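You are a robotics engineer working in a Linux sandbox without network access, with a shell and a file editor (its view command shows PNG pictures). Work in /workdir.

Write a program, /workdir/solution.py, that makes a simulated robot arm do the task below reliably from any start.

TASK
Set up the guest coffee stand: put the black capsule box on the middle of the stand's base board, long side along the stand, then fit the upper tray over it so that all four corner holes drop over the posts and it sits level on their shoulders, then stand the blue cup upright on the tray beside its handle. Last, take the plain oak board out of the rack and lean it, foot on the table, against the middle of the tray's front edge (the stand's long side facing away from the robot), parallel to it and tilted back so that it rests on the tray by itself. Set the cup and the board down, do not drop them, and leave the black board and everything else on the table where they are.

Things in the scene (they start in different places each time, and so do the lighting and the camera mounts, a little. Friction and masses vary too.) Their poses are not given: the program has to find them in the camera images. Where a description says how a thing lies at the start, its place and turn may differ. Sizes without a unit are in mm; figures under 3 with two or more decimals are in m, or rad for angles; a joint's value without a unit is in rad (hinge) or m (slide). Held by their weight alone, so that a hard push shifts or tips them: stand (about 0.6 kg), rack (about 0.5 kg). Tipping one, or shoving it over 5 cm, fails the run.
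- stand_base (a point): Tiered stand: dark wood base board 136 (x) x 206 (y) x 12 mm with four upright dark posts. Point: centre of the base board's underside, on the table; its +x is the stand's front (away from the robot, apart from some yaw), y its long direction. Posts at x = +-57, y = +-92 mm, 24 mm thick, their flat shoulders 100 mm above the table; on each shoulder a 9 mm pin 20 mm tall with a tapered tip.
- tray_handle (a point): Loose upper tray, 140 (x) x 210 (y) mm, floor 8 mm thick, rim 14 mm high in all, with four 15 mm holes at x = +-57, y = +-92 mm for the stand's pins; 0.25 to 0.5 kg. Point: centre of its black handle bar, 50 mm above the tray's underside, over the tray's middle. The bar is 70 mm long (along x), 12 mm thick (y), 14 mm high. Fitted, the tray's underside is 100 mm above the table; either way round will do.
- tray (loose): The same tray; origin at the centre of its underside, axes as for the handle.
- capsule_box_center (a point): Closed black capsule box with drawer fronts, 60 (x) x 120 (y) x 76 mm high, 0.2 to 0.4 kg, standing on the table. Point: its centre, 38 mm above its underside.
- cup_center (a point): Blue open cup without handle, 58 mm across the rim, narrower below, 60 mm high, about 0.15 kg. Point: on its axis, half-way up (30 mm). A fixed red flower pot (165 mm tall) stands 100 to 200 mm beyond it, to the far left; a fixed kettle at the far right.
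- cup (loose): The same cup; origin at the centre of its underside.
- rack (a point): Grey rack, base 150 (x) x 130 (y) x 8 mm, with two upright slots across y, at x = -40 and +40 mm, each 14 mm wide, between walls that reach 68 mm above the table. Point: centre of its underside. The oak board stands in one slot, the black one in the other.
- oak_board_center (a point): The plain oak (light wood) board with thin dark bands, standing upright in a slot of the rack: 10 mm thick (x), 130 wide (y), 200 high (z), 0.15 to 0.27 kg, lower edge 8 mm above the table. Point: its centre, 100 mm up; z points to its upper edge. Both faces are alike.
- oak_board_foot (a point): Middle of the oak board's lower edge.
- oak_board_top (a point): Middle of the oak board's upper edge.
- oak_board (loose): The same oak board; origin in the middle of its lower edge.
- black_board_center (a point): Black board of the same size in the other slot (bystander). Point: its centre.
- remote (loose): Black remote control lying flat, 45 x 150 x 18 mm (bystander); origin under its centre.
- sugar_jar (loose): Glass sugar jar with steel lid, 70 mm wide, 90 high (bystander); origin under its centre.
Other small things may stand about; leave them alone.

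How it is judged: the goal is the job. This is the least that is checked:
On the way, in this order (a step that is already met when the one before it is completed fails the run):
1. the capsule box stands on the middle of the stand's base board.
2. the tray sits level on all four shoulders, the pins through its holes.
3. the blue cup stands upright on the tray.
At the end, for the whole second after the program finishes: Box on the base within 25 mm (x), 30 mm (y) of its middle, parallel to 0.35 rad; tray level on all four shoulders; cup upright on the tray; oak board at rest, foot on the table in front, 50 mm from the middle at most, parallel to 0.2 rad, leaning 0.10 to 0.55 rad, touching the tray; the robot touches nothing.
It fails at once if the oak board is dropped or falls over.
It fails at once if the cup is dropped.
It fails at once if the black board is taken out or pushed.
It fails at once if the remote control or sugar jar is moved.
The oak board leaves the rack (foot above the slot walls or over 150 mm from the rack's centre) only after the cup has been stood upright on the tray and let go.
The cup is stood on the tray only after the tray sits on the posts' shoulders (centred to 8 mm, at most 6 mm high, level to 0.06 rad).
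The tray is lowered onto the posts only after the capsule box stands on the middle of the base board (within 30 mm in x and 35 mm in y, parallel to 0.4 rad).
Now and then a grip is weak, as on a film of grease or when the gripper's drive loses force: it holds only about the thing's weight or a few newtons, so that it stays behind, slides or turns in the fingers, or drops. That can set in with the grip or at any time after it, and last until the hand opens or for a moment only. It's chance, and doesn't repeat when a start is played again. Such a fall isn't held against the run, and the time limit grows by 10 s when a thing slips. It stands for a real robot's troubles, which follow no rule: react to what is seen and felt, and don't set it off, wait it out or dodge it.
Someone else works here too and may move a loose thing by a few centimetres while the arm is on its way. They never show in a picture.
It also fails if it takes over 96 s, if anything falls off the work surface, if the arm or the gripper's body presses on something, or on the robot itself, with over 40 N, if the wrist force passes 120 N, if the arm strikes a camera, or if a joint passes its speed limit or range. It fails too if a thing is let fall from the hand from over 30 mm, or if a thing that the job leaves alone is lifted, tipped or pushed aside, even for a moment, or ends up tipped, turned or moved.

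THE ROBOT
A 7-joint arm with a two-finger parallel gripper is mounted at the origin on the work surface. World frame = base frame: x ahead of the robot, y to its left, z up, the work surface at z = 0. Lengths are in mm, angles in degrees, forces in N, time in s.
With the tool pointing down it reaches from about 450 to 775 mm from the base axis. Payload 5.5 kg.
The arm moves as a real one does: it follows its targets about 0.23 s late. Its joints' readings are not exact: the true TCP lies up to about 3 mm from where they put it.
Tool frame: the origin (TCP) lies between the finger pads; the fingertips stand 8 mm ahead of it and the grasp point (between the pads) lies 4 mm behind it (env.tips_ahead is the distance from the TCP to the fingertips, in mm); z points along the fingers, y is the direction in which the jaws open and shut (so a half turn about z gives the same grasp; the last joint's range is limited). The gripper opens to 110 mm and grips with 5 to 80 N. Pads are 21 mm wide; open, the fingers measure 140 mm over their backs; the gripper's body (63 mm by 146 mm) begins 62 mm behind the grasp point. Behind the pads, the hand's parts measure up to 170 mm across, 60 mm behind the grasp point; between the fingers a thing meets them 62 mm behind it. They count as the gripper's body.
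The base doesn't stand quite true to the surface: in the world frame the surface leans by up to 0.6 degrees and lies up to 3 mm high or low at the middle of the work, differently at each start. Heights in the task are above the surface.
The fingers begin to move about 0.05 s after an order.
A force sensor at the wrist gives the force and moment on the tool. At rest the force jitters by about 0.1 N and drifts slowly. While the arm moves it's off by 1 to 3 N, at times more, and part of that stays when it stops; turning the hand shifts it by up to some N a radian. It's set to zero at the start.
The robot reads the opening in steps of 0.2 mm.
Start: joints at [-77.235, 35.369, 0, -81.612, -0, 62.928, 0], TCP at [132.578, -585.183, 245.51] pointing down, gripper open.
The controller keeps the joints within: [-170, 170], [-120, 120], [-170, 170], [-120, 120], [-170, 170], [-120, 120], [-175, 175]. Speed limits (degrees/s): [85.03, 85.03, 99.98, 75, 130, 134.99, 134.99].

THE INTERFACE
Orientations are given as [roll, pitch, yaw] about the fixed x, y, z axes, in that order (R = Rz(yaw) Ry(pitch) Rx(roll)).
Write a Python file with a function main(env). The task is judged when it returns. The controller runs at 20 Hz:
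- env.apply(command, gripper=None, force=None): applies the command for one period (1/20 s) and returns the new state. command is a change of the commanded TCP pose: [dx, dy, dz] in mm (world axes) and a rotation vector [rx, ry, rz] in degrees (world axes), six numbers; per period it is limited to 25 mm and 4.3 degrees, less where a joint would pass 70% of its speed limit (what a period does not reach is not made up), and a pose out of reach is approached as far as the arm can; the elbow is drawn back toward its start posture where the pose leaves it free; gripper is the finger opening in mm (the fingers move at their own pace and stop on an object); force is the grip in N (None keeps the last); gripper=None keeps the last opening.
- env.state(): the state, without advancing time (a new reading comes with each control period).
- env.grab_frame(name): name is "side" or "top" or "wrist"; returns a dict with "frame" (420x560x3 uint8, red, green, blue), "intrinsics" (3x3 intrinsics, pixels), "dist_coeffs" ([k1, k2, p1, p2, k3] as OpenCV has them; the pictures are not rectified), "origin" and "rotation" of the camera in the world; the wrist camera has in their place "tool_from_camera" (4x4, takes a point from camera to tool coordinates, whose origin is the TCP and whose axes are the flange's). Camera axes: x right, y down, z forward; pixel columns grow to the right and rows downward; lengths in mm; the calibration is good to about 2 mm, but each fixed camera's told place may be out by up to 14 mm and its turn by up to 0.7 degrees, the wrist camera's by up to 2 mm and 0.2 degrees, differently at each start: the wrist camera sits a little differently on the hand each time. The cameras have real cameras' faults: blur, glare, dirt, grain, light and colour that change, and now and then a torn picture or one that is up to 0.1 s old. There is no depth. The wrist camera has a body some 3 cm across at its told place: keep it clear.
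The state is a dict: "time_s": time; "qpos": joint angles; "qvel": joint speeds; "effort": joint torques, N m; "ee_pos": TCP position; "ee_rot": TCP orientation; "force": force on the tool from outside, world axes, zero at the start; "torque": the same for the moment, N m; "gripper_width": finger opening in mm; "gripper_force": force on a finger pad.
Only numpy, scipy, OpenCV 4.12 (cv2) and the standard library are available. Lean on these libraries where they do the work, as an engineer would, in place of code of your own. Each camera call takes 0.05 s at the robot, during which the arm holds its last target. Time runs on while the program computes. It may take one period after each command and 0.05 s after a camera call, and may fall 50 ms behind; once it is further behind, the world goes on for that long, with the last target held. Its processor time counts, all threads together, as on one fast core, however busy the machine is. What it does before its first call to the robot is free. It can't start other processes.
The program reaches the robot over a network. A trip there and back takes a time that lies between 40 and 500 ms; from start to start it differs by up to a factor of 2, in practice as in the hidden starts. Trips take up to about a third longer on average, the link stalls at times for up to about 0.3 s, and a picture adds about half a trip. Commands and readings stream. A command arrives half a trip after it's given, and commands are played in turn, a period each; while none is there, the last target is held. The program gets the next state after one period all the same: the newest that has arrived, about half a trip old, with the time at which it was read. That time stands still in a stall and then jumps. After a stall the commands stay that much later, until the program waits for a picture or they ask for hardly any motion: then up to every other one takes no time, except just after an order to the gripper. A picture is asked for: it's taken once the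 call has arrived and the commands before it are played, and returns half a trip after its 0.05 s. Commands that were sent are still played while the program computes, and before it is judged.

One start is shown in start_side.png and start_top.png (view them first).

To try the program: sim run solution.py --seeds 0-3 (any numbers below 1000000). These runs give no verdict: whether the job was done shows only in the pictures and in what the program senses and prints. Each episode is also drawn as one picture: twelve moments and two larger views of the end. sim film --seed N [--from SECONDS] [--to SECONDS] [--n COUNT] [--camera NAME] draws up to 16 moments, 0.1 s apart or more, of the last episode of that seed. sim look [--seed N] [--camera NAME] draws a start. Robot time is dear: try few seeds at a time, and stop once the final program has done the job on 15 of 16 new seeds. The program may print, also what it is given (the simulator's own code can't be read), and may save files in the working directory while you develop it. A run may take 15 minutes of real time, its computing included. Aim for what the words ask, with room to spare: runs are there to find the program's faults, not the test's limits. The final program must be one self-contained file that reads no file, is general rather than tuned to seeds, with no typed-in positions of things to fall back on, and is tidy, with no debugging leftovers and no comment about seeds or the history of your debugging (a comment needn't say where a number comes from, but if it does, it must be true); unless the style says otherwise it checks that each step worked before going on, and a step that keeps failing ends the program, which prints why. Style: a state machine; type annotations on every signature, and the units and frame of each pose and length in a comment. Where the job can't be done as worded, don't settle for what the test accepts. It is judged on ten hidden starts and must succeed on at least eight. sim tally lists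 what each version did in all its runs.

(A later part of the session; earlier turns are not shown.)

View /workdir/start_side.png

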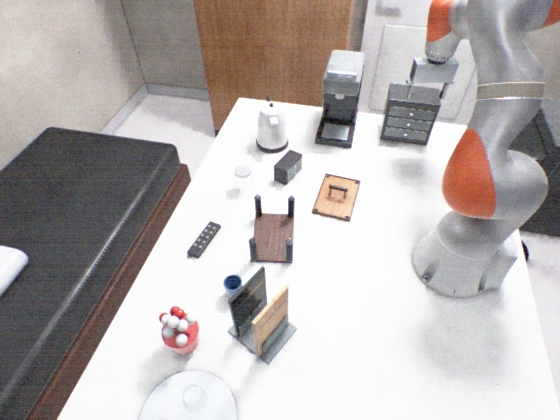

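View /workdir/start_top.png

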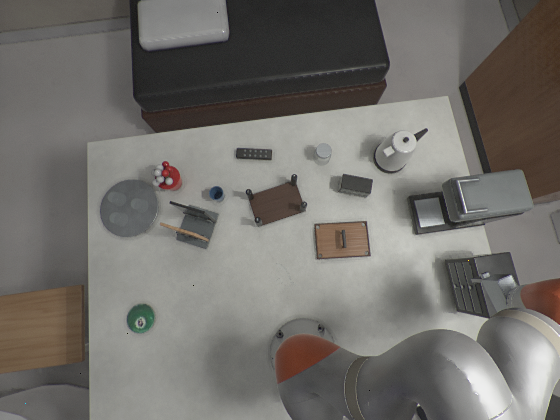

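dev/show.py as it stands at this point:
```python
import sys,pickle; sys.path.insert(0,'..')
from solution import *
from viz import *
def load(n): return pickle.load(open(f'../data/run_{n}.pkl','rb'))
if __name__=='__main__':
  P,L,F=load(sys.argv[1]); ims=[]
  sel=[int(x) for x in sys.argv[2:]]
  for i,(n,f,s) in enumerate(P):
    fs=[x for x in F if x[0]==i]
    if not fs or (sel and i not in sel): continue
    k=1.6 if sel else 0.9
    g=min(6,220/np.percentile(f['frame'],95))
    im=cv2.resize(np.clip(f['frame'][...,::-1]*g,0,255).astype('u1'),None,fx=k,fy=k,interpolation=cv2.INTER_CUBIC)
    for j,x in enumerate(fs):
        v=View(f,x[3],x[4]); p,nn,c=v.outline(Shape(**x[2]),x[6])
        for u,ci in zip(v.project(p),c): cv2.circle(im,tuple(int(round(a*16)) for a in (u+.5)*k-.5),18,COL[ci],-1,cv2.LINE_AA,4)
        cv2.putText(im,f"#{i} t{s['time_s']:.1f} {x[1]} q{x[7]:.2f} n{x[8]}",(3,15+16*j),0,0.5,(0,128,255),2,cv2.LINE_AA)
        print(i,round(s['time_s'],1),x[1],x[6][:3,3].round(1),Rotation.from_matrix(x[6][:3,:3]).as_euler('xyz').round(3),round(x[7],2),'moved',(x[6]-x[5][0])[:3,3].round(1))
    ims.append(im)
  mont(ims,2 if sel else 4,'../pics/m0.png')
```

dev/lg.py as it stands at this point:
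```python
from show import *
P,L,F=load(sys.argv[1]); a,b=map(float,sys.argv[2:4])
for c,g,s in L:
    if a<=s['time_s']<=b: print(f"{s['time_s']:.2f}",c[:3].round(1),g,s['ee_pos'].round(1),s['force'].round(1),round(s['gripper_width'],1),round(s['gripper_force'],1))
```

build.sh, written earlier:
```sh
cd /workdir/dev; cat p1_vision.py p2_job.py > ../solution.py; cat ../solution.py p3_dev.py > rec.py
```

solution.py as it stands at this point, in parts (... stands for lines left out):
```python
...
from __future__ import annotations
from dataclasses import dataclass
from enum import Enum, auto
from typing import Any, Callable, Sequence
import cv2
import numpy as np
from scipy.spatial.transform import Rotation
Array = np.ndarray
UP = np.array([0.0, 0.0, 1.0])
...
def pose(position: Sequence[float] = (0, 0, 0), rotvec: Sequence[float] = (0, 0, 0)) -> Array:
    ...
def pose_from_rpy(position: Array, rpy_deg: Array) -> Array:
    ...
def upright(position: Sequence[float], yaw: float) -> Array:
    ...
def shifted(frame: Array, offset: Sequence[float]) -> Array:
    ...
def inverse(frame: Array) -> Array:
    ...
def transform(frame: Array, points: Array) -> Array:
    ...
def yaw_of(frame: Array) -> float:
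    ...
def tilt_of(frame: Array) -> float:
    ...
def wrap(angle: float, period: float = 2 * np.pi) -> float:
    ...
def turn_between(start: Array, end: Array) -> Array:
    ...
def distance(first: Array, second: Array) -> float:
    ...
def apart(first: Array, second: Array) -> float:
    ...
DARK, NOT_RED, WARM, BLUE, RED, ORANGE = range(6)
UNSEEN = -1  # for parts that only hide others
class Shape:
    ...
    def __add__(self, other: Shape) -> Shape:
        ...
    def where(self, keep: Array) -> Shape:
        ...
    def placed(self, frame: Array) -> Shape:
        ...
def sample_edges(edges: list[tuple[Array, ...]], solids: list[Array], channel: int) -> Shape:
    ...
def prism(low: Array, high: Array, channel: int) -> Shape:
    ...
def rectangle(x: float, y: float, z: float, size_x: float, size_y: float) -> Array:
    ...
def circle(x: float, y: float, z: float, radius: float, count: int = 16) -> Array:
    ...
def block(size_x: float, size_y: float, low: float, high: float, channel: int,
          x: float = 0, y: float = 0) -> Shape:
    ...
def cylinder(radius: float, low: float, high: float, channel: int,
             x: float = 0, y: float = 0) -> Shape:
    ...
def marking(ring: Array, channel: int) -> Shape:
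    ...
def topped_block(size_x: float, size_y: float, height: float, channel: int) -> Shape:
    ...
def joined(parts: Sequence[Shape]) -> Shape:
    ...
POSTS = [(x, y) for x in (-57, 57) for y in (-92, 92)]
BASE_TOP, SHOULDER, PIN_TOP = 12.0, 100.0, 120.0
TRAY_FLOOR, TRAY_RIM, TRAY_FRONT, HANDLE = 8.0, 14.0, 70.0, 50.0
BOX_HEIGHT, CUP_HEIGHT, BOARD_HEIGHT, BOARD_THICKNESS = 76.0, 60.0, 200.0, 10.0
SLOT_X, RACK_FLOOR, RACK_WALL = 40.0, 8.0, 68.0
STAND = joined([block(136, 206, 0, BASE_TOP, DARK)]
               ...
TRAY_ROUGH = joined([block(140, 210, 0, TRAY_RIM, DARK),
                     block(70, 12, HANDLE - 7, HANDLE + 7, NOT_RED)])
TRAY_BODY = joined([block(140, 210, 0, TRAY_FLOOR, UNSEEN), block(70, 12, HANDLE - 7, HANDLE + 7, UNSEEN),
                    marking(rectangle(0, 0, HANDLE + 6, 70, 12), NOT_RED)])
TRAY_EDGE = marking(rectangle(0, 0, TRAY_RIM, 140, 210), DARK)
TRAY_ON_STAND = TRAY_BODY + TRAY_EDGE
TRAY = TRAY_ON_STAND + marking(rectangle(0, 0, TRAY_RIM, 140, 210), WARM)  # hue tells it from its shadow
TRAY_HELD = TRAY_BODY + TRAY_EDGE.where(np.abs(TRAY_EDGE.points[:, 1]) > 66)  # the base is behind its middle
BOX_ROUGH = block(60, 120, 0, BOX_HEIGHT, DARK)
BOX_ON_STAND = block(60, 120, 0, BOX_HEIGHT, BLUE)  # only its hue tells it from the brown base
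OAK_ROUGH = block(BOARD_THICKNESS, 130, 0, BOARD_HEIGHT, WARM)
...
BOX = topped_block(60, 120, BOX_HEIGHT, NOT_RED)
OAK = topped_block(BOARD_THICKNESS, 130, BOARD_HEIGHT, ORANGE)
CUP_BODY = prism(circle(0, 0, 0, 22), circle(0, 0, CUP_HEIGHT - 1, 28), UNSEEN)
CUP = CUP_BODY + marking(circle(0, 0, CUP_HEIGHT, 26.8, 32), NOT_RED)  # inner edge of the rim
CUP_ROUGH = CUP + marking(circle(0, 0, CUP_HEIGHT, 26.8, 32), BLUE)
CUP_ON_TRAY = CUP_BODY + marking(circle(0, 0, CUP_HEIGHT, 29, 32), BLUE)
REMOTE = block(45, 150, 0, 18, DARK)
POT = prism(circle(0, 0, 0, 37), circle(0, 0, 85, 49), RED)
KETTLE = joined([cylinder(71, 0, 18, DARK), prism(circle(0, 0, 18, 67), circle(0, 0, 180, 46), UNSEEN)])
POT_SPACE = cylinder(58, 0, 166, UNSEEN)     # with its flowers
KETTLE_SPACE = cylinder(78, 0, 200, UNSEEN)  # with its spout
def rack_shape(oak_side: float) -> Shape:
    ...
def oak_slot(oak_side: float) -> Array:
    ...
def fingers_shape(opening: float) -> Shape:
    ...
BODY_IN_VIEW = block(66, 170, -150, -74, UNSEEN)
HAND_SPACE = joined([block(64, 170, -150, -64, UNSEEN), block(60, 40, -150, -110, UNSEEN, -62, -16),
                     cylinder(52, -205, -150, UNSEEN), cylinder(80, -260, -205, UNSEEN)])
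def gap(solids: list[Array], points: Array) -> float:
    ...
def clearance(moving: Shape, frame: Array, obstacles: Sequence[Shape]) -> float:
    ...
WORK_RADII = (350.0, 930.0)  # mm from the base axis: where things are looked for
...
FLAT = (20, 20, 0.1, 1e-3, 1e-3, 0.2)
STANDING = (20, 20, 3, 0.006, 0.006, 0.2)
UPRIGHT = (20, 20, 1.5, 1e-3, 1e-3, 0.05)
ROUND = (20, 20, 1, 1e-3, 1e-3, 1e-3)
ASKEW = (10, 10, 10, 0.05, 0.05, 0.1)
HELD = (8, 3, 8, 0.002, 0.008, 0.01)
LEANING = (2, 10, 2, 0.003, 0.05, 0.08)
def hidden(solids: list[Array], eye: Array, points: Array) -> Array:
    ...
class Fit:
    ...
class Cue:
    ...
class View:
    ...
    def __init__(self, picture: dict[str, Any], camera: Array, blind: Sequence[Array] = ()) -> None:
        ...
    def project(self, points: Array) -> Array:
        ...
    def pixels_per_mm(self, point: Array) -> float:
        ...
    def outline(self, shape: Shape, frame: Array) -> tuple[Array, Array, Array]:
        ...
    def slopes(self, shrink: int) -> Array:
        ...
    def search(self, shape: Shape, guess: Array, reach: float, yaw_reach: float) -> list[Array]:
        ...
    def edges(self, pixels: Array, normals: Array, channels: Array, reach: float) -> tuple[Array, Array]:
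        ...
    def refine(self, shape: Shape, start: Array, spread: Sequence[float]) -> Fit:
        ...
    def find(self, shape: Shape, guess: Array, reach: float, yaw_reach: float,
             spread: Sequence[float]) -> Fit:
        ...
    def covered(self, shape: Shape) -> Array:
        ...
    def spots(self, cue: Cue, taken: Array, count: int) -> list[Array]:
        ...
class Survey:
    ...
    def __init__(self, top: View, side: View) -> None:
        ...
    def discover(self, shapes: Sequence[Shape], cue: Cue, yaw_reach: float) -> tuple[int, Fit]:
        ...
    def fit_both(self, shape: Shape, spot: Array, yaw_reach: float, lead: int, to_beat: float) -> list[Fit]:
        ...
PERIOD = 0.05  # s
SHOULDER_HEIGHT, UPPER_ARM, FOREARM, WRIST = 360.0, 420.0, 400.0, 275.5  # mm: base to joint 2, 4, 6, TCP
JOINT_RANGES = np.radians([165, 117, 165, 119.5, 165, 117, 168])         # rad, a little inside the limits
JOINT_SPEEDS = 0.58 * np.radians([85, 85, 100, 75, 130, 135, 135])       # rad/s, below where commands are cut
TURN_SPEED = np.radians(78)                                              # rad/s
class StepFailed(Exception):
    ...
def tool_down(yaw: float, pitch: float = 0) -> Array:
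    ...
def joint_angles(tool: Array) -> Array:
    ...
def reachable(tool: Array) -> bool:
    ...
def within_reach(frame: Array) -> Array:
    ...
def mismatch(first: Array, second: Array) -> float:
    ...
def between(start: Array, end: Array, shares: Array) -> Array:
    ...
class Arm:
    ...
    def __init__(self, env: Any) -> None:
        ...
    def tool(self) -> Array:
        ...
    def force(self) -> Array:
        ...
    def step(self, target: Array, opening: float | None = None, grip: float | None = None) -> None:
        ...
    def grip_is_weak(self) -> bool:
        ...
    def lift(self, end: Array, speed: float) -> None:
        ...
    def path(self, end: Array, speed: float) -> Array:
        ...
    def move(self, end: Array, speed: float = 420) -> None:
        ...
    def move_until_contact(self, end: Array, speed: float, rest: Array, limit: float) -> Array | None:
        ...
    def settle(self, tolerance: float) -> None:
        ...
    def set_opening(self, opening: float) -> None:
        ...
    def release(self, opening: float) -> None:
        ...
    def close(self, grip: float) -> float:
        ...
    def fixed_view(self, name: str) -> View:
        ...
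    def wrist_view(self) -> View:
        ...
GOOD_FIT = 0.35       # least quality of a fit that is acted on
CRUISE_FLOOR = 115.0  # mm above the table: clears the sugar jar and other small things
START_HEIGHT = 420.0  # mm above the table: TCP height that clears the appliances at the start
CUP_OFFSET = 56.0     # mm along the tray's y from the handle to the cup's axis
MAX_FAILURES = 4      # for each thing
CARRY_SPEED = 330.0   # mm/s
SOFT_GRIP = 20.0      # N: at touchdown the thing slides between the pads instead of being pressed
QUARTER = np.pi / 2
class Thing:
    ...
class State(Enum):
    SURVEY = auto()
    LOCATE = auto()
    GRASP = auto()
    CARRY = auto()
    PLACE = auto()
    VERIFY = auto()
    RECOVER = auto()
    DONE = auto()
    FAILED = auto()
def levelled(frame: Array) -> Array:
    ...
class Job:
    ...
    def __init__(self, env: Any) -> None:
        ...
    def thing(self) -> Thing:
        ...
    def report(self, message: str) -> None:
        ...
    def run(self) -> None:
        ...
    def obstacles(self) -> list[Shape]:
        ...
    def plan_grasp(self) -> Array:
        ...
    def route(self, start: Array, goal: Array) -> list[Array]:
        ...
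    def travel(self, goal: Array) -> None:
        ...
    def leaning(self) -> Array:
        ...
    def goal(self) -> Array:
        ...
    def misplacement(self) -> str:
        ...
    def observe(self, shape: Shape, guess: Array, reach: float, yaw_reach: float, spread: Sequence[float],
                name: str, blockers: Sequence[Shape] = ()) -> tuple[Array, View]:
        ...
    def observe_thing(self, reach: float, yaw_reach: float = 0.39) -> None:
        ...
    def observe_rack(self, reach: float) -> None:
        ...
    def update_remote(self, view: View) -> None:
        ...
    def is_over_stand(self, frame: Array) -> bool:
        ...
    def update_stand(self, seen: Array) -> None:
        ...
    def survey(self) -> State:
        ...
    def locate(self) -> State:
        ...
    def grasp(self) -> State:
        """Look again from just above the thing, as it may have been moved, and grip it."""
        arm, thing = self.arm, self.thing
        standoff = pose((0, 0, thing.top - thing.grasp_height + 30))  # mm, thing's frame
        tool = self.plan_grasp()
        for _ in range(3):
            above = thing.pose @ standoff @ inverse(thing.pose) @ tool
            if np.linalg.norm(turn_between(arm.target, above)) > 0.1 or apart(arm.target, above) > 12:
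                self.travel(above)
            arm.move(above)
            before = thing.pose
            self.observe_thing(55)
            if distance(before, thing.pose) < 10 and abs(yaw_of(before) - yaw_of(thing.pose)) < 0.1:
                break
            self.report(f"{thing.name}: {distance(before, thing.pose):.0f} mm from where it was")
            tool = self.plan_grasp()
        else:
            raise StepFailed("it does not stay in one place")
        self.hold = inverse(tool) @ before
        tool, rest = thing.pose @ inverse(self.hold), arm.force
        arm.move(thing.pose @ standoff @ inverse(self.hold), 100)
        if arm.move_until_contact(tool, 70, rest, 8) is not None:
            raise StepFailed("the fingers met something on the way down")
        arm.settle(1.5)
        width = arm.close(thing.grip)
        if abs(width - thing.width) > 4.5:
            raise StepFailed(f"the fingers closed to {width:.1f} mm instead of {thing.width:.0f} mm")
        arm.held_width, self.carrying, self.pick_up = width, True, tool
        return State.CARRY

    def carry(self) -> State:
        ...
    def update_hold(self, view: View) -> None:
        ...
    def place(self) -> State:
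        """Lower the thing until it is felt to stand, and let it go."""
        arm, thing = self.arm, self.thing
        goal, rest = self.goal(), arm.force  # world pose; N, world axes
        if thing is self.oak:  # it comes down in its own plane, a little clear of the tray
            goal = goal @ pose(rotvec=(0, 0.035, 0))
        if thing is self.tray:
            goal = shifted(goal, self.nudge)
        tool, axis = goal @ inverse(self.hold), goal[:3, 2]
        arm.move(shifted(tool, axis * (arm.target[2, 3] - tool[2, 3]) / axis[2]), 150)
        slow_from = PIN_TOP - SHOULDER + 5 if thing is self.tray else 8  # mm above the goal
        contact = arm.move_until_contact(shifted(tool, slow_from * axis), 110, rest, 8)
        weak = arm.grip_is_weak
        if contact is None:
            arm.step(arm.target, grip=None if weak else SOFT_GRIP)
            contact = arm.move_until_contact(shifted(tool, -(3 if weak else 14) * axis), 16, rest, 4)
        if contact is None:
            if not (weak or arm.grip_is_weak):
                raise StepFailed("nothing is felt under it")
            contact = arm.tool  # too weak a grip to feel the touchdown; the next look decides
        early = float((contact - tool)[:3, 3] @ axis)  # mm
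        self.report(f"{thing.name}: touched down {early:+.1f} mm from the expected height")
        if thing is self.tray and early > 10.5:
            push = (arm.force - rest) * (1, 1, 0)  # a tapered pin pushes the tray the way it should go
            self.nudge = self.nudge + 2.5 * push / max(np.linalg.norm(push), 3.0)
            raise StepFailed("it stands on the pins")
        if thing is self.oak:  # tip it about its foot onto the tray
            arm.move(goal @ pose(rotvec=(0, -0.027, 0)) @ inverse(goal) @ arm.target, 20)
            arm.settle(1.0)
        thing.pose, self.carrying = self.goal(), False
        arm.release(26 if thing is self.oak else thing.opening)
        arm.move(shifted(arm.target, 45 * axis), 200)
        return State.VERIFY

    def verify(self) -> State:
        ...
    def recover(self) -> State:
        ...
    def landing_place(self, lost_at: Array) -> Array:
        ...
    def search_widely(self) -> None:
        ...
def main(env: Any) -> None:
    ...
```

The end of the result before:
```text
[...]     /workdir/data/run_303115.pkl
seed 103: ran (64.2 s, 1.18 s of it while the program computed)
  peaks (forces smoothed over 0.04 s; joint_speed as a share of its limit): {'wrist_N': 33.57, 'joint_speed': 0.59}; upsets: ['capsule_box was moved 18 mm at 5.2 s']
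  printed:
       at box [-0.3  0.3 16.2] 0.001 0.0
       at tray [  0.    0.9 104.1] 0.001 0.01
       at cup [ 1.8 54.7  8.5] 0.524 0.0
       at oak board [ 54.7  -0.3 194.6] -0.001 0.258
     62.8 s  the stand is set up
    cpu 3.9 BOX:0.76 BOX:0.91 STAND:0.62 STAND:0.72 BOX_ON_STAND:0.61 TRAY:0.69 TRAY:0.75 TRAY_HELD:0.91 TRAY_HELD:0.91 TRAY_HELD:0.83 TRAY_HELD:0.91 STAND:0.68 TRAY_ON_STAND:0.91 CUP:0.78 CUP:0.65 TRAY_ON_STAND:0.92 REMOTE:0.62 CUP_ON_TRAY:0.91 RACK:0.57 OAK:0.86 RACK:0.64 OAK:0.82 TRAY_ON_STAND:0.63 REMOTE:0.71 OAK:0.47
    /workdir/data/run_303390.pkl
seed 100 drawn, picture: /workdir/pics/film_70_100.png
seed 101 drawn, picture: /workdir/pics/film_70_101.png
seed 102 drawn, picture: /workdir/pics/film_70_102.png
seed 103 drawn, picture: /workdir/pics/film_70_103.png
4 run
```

```bash
cd /workdir/dev; cat > t11.py <<'E'
from show import *
from scipy.ndimage import median_filter
for n in sys.argv[1:]:
    P,L,F=load(n); f=np.array([s['force'] for c,g,s in L]); d=np.linalg.norm(f-median_filter(f,(31,1)),axis=1); o=[];last=-9
    for i in np.flatnonzero(d>4.5):
        if i-last>10: k=i+d[i:i+10].argmax(); o.append(f"t{L[i][2]['time_s']:.1f} z{L[i][2]['ee_pos'][2]:.0f} w{L[i][2]['gripper_width']:.0f} {(f-median_filter(f,(31,1)))[k].round().astype(int)}")
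        last=i
    print(n,' | '.join(o))
E
python3 t11.py 325358 289776 303115 303390 311518 330119 319594 330072; python3 lg.py 325358 53.9 56.3; cd ..; sim film --seed 100 --from 53.8 --to 56.5 --n 9 --camera wrist
```

```text
325358 t2.3 z420 w110 [3 4 0] | t14.4 z67 w60 [-8  1 34] | t22.9 z38 w12 [-1  1  5] | t29.0 z138 w12 [-7 -1 32] | t36.3 z43 w57 [-2  0  4] | t41.2 z153 w57 [-9  0 31] | t48.0 z189 w10 [-1  0  6] | t54.7 z177 w10 [-8  0 34]
289776 t15.4 z65 w60 [-13  -3  32] | t23.9 z40 w12 [-1  1  6] | t30.1 z140 w12 [-8  0 29] | t42.3 z136 w54 [ 5  8 22] | t49.3 z184 w10 [0 0 5] | t56.1 z177 w10 [-7  0 25]
303115 t14.8 z63 w60 [-8  0 31] | t23.2 z37 w12 [-1  1 10] | t29.3 z139 w12 [-6 -2 31] | t37.8 z36 w56 [-1  0  5] | t43.4 z143 w56 [-3 -8 25] | t49.9 z187 w10 [ 0 -1  5] | t52.6 z304 w10 [-2 -1  4] | t55.6 z173 w10 [-7  0 30]
303390 t12.1 z52 w60 [-2  0  5] | t17.8 z65 w60 [-16  -2  30] | t27.1 z38 w12 [-1  0  5] | t32.9 z139 w12 [-9  2 30] | t45.2 z145 w56 [-5  0 24] | t60.0 z174 w10 [-4  1 15]
311518 t15.7 z67 w60 [-7 -2 30] | t24.6 z43 w12 [-1  0  7] | t29.8 z164 w12 [-8 -4 45] | t33.2 z160 w12 [ -5 -13  16] | t37.6 z143 w12 [-7 -7 28] | t50.6 z145 w54 [-8  8 23] | t54.7 z297 w36 [0 0 5] | t63.7 z179 w10 [-8 -1 30]
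330119 t9.1 z60 w60 [-2  1  6] | t15.4 z67 w60 [-6  3 32] | t24.0 z47 w12 [-1  1  5] | t30.1 z144 w12 [-6  0 30] | t41.8 z147 w56 [-12   4  23] | t44.0 z263 w36 [ 1 -5 -1] | t48.2 z184 w10 [-1 -1  5] | t54.1 z177 w10 [-5  1 20]
319594 t8.5 z53 w60 [-2  0  6] | t14.1 z66 w60 [-10  -4  35] | t20.1 z175 w44 [0 0 5] | t22.6 z40 w12 [-1  1  9] | t28.2 z141 w12 [-7  2 34] | t39.4 z146 w55 [-13  -2  27] | t45.8 z188 w10 [-1 -1  7] | t52.6 z175 w10 [-5  0 25]
330072 t6.6 z193 w80 [1 2 4] | t9.4 z52 w60 [-2  1  5] | t14.5 z52 w60 [-2  1  6] | t20.4 z63 w60 [-11   1  32] | t29.2 z41 w12 [-1  1  8] | t35.2 z146 w12 [-10   0  29] | t43.2 z34 w55 [-1 -1  5] | t47.5 z142 w55 [ 0 -1 25] | t60.6 z172 w10 [-7  0 31]
53.91 [ 0.1 -0.  -0.7] None [552.2 -35.2 184.5] [-0.1  0.9 -2.2] 9.9 20.0
53.97 [ 0.2 -0.  -0.8] None [552.3 -35.3 184.4] [ 0.   1.  -2.2] 9.9 20.0
54.01 [ 0.2 -0.  -0.8] None [552.3 -35.3 184.2] [ 0.1  0.7 -2.2] 9.9 20.0
54.02 [ 0.2 -0.  -0.8] None [552.3 -35.3 184.2] [ 0.   0.8 -2.3] 9.9 20.0
54.02 [ 0.2 -0.  -0.8] None [552.3 -35.3 184.2] [ 0.   0.8 -2.3] 9.9 20.0
54.17 [ 0.2 -0.  -0.8] None [552.5 -35.3 183.3] [-0.2  1.1 -2. ] 9.9 20.0
54.21 [ 0.2 -0.  -0.8] None [552.6 -35.3 182.9] [-0.2  1.2 -2.2] 9.9 20.0
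54.26 [ 0.2 -0.  -0.8] None [552.7 -35.4 182.3] [-0.2  1.4 -2.3] 9.9 20.0
54.31 [ 0.2 -0.  -0.8] None [552.9 -35.4 181.7] [-0.2  1.1 -2.5] 9.9 20.0
54.37 [ 0.2 -0.  -0.8] None [553.  -35.4 180.9] [-0.5  0.8 -2.5] 9.9 20.0
54.41 [ 0.2 -0.  -0.8] None [553.1 -35.5 180.3] [-0.4  0.7 -2.3] 9.9 20.0
54.47 [ 0.2 -0.  -0.8] None [553.3 -35.5 179.5] [ 0.   1.  -2.3] 9.9 20.0
54.52 [ 0.2 -0.  -0.8] None [553.5 -35.6 178.7] [-0.   1.1 -2.3] 9.9 20.0
54.57 [ 0.2 -0.  -0.8] None [553.6 -35.6 177.9] [ 0.2  0.9 -2.4] 9.9 20.0
54.61 [ 0.2 -0.  -0.8] None [553.8 -35.7 177.3] [-0.1  1.1 -2.5] 9.9 20.0
54.67 [ 0.2 -0.  -0.8] None [554.1 -35.7 176.6] [-7.2  0.6 27.4] 9.9 20.0
54.67 [-0.9  0.2  4.3] None [554.2 -35.8 176.5] [-8.2  0.6 30.6] 9.9 20.0
54.67 [-0.2  0.1 -0.1] None [554.2 -35.8 176.5] [-8.2  0.6 30.6] 9.9 20.0
54.82 [-0.5  0.1 -0.1] None [555.1 -35.9 175. ] [-7.8  1.1 31.6] 10.1 20.0
54.86 [-0.7  0.2 -0.2] None [555.2 -35.9 174.4] [-8.   1.2 31.3] 10.1 20.0
54.92 [-0.9  0.2 -0.2] None [555.4 -35.9 173.6] [-7.7  1.5 29.8] 10.1 20.0
54.96 [-0.9  0.2 -0.2] None [555.3 -35.9 173.6] [-6.3  1.6 23.1] 10.1 20.0
55.01 [-0.7  0.2 -0.2] None [555.  -35.9 173.7] [-3.2  1.5  8.1] 9.9 20.0
55.07 [-0.4  0.1 -0.1] None [554.5 -35.8 173.8] [-0.3  1.2 -2.6] 9.9 20.0
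55.11 [-0.2  0.1 -0. ] None [554.1 -35.8 173.9] [ 0.1  0.7 -2.4] 9.9 20.0
55.17 [0. 0. 0.] None [553.5 -35.6 174.1] [ 0.   0.6 -2. ] 9.9 20.0
55.22 [0. 0. 0.] None [553.  -35.4 174.1] [-0.   0.5 -2.2] 9.9 20.0
55.25 [0. 0. 0.] None [552.5 -35.3 174.1] [-0.4  0.8 -2.1] 9.9 20.0
55.31 [0. 0. 0.] None [551.8 -35.2 174.1] [-0.3  1.1 -2.3] 9.9 20.0
55.36 [0. 0. 0.] None [551.2 -35.  174. ] [-0.1  0.9 -2.5] 9.9 20.0
55.40 [0. 0. 0.] None [550.8 -34.9 173.9] [-0.6  0.8 -2.6] 9.9 20.0
55.47 [0. 0. 0.] None [550.4 -34.8 173.9] [-0.4  1.1 -2.5] 9.9 20.0
55.51 [0. 0. 0.] None [550.2 -34.7 173.9] [-0.2  1.2 -2.5] 9.9 20.0
55.56 [0. 0. 0.] 26 [550.  -34.7 173.8] [-0.2  1.3 -2.3] 9.9 20.0
55.62 [0. 0. 0.] None [549.9 -34.7 173.8] [-0.2  1.1 -2.3] 9.9 20.0
55.65 [0. 0. 0.] None [549.9 -34.7 173.9] [0.1 1.1 0.2] 11.4 0.0
55.72 [0. 0. 0.] None [550.  -34.6 173.9] [0.1 1.2 0.2] 22.0 0.0
55.75 [0. 0. 0.] None [549.9 -34.7 173.9] [-0.   1.1  0.1] 24.0 0.0
55.82 [-0.5  0.1  2.4] None [549.9 -34.7 173.9] [-0.1  1.1  0. ] 25.5 0.0
55.86 [-1.   0.3  4.9] None [549.9 -34.6 173.9] [0.1 1.3 0.1] 25.8 0.0
55.90 [-1.5  0.4  7.3] None [549.9 -34.7 173.9] [ 0.2  1.2 -0.2] 26.0 0.0
55.96 [-2.1  0.5  9.8] None [549.7 -34.6 174.3] [ 0.2  1.1 -0.8] 26.0 0.0
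56.01 [-1.8  0.5  8.5] None [549.4 -34.6 175.6] [-0.1  1.1 -1.3] 26.0 0.0
56.05 [-1.3  0.3  6.1] None [549.  -34.4 177.6] [ 0.2  1.  -1.4] 26.0 0.0
56.11 [-0.8  0.2  3.7] None [548.1 -34.2 182. ] [-0.1  0.7 -1.6] 26.0 0.0
56.17 [-0.3  0.1  1.2] None [546.9 -33.8 188.2] [-0.3  0.6 -0.7] 26.0 0.0
56.21 [0. 0. 7.] None [545.9 -33.6 193.2] [-0.1  1.1  0.3] 26.0 0.0
56.26 [ 0.  0. 14.] None [544.8 -33.3 199.2] [0.3 1.3 1.5] 26.0 0.0
picture: /workdir/pics/part_1_100.png
```

View /workdir/pics/part_1_100.png

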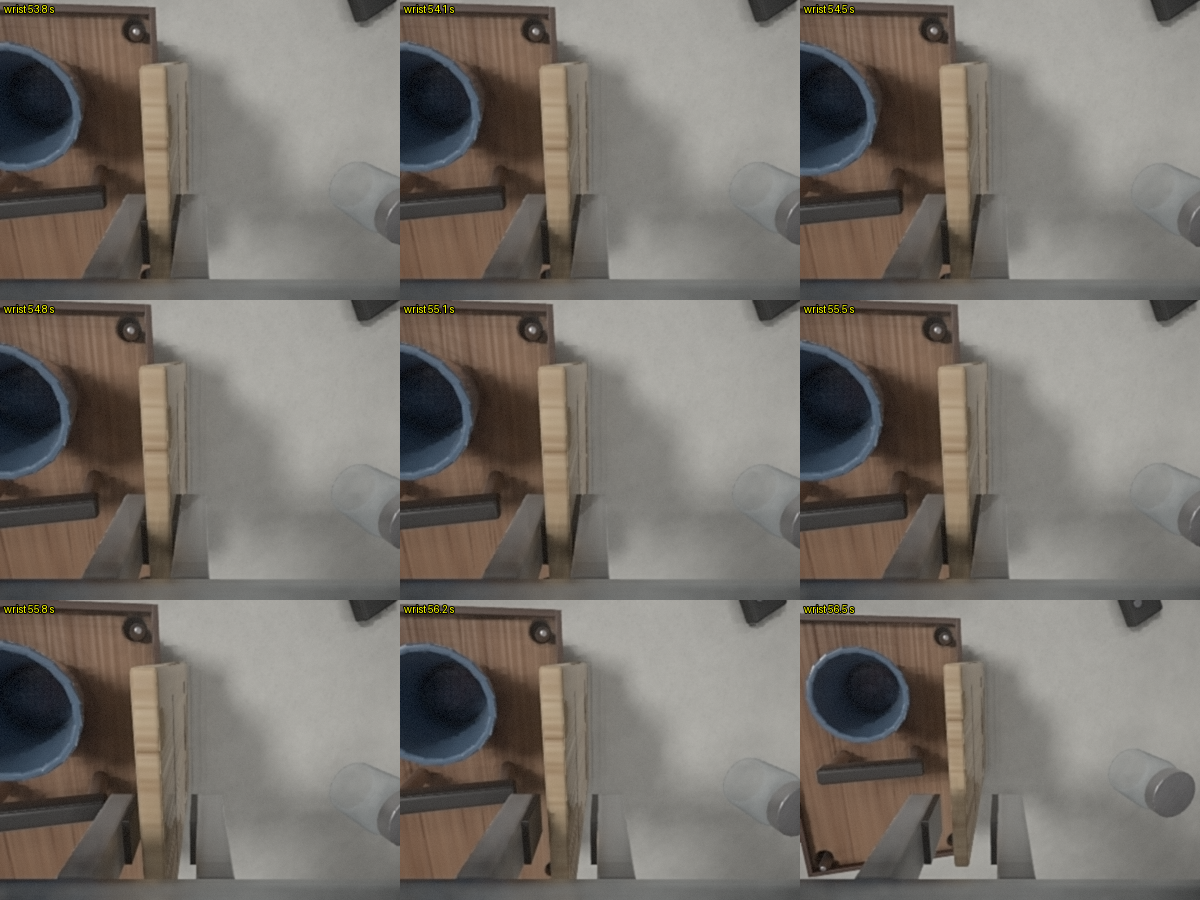

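```bash
cd /workdir/dev; python3 - <<'E'
s=open('p2_job.py').read()
s=s.replace("# tip it about its foot onto the tray","# tip it about its foot onto the tray, and make sure that the foot is down")
s=s.replace("            arm.settle(1.0)\n","            arm.settle(1.5)\n            arm.move_until_contact(shifted(arm.target, -6 * axis), 8, rest, 3)\n")
open('p2_job.py','w').write(s)
E
sh build.sh; cd ..; sim run solution.py --seeds 200-203 | grep -v "in place"
```

```bash
cd /workdir; sim run solution.py --seeds 204-207 | grep -v "in place"
```

```text
seed 200: ran (61.06 s, 0.71 s of it while the program computed)
  peaks (forces smoothed over 0.04 s; joint_speed as a share of its limit): {'wrist_N': 31.52, 'joint_speed': 0.57}
  printed:
     14.6 s  box: touched down +0.8 mm from the expected height
     29.9 s  tray: touched down +3.2 mm from the expected height
     42.8 s  cup: touched down -2.4 mm from the expected height
     56.2 s  oak board: touched down +4.2 mm from the expected height
     59.7 s  the stand is set up
seed 201: ran (62.4 s, 0.57 s of it while the program computed)
  peaks (forces smoothed over 0.04 s; joint_speed as a share of its limit): {'wrist_N': 34.5, 'joint_speed': 0.57}
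  printed:
     14.4 s  box: touched down -0.9 mm from the expected height
     30.2 s  tray: touched down +2.1 mm from the expected height
     43.1 s  cup: touched down -10.9 mm from the expected height
     58.4 s  oak board: touched down +2.3 mm from the expected height
     61.0 s  the stand is set up
seed 202: ran (58.48 s, 0.5 s of it while the program computed)
  peaks (forces smoothed over 0.04 s; joint_speed as a share of its limit): {'wrist_N': 32.49, 'joint_speed': 0.58}
  printed:
     14.3 s  box: touched down -1.6 mm from the expected height
     28.7 s  tray: touched down +2.5 mm from the expected height
     41.0 s  cup: touched down -0.7 mm from the expected height
     54.0 s  oak board: touched down +2.4 mm from the expected height
     57.1 s  the stand is set up
seed 203: ran (56.66 s, 0.57 s of it while the program computed)
  peaks (forces smoothed over 0.04 s; joint_speed as a share of its limit): {'wrist_N': 35.7, 'joint_speed': 0.56}; upsets: ['capsule_box was moved 23 mm at 5.7 s']
  printed:
      6.7 s  box: 22 mm from where it was
     15.7 s  box: touched down -9.3 mm from the expected height
     29.6 s  tray: touched down +1.1 mm from the expected height
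     40.1 s  cup: touched down +8.4 mm from the expected height
     52.5 s  oak board: touched down +9.8 mm from the expected height
     55.3 s  the stand is set up
seed 200 drawn, picture: /workdir/pics/film_74_200.png
seed 201 drawn, picture: /workdir/pics/film_74_201.png
seed 202 drawn, picture: /workdir/pics/film_74_202.png
seed 203 drawn, picture: /workdir/pics/film_74_203.png
4 run
```

```text
seed 204: ran (59.96 s, 0.79 s of it while the program computed)
  peaks (forces smoothed over 0.04 s; joint_speed as a share of its limit): {'wrist_N': 32.1, 'joint_speed': 0.56}
  printed:
     14.3 s  box: touched down -1.0 mm from the expected height
     29.6 s  tray: touched down +1.5 mm from the expected height
     41.6 s  cup: touched down -4.5 mm from the expected height
     56.1 s  oak board: touched down +1.8 mm from the expected height
     58.6 s  the stand is set up
seed 205: ran (11.14 s, 1.81 s of it while the program computed)
  peaks (forces smoothed over 0.04 s; joint_speed as a share of its limit): {'wrist_N': 3.08, 'joint_speed': 0.56}
  printed:
      3.4 s  box: LOCATE failed: there is no room for the hand
      5.9 s  box: LOCATE failed: there is no room for the hand
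      7.1 s  box: LOCATE failed: there is no room for the hand
      8.3 s  box: LOCATE failed: there is no room for the hand
      9.7 s  box: LOCATE failed: there is no room for the hand
      9.7 s  giving up: the box step failed 5 times
seed 206: ran (59.15 s, 0.63 s of it while the program computed)
  peaks (forces smoothed over 0.04 s; joint_speed as a share of its limit): {'wrist_N': 34.14, 'joint_speed': 0.59}; upsets: ['capsule_box was moved 22 mm at 6.3 s']
  printed:
      7.2 s  box: 22 mm from where it was
     16.1 s  box: touched down -1.8 mm from the expected height
     30.4 s  tray: touched down +3.0 mm from the expected height
     41.9 s  cup: touched down +0.4 mm from the expected height
     55.0 s  oak board: touched down +2.3 mm from the expected height
     57.8 s  the stand is set up
seed 207: ran (59.66 s, 1.62 s of it while the program computed)
  peaks (forces smoothed over 0.04 s; joint_speed as a share of its limit): {'wrist_N': 33.24, 'joint_speed': 0.54}; upsets: ['capsule_box was moved 16 mm at 5.1 s']
  printed:
     14.9 s  box: touched down -0.2 mm from the expected height
     29.5 s  tray: touched down +3.3 mm from the expected height
     41.9 s  cup: touched down -7.4 mm from the expected height
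     54.9 s  oak board: touched down +1.9 mm from the expected height
     58.3 s  the stand is set up
seed 204 drawn, picture: /workdir/pics/film_78_204.png
seed 205 drawn, picture: /workdir/pics/film_78_205.png
seed 206 drawn, picture: /workdir/pics/film_78_206.png
seed 207 drawn, picture: /workdir/pics/film_78_207.png
4 run
```

```bash
cd /workdir; sim run dev/rec.py --seeds 201,203,205 | grep  "seed\|pkl\|touched"
```

View /workdir/pics/film_78_205.png

```text
seed 201: ran (61.86 s, 0.77 s of it while the program computed)
     14.6 s  box: touched down -1.3 mm from the expected height
     30.5 s  tray: touched down +2.2 mm from the expected height
     42.8 s  cup: touched down -0.7 mm from the expected height
     57.8 s  oak board: touched down +2.5 mm from the expected height
    /workdir/data/run_304663.pkl
seed 203: ran (66.73 s, 0.69 s of it while the program computed)
     15.7 s  box: touched down -7.9 mm from the expected height
     34.6 s  tray: touched down +1.6 mm from the expected height
     45.7 s  cup: touched down +8.3 mm from the expected height
     62.8 s  oak board: touched down +9.6 mm from the expected height
    /workdir/data/run_324740.pkl
seed 205: ran (11.81 s, 2.82 s of it while the program computed)
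    /workdir/data/run_313768.pkl
seed 201 drawn, picture: /workdir/pics/film_81_201.png
seed 203 drawn, picture: /workdir/pics/film_81_203.png
seed 205 drawn, picture: /workdir/pics/film_81_205.png
```

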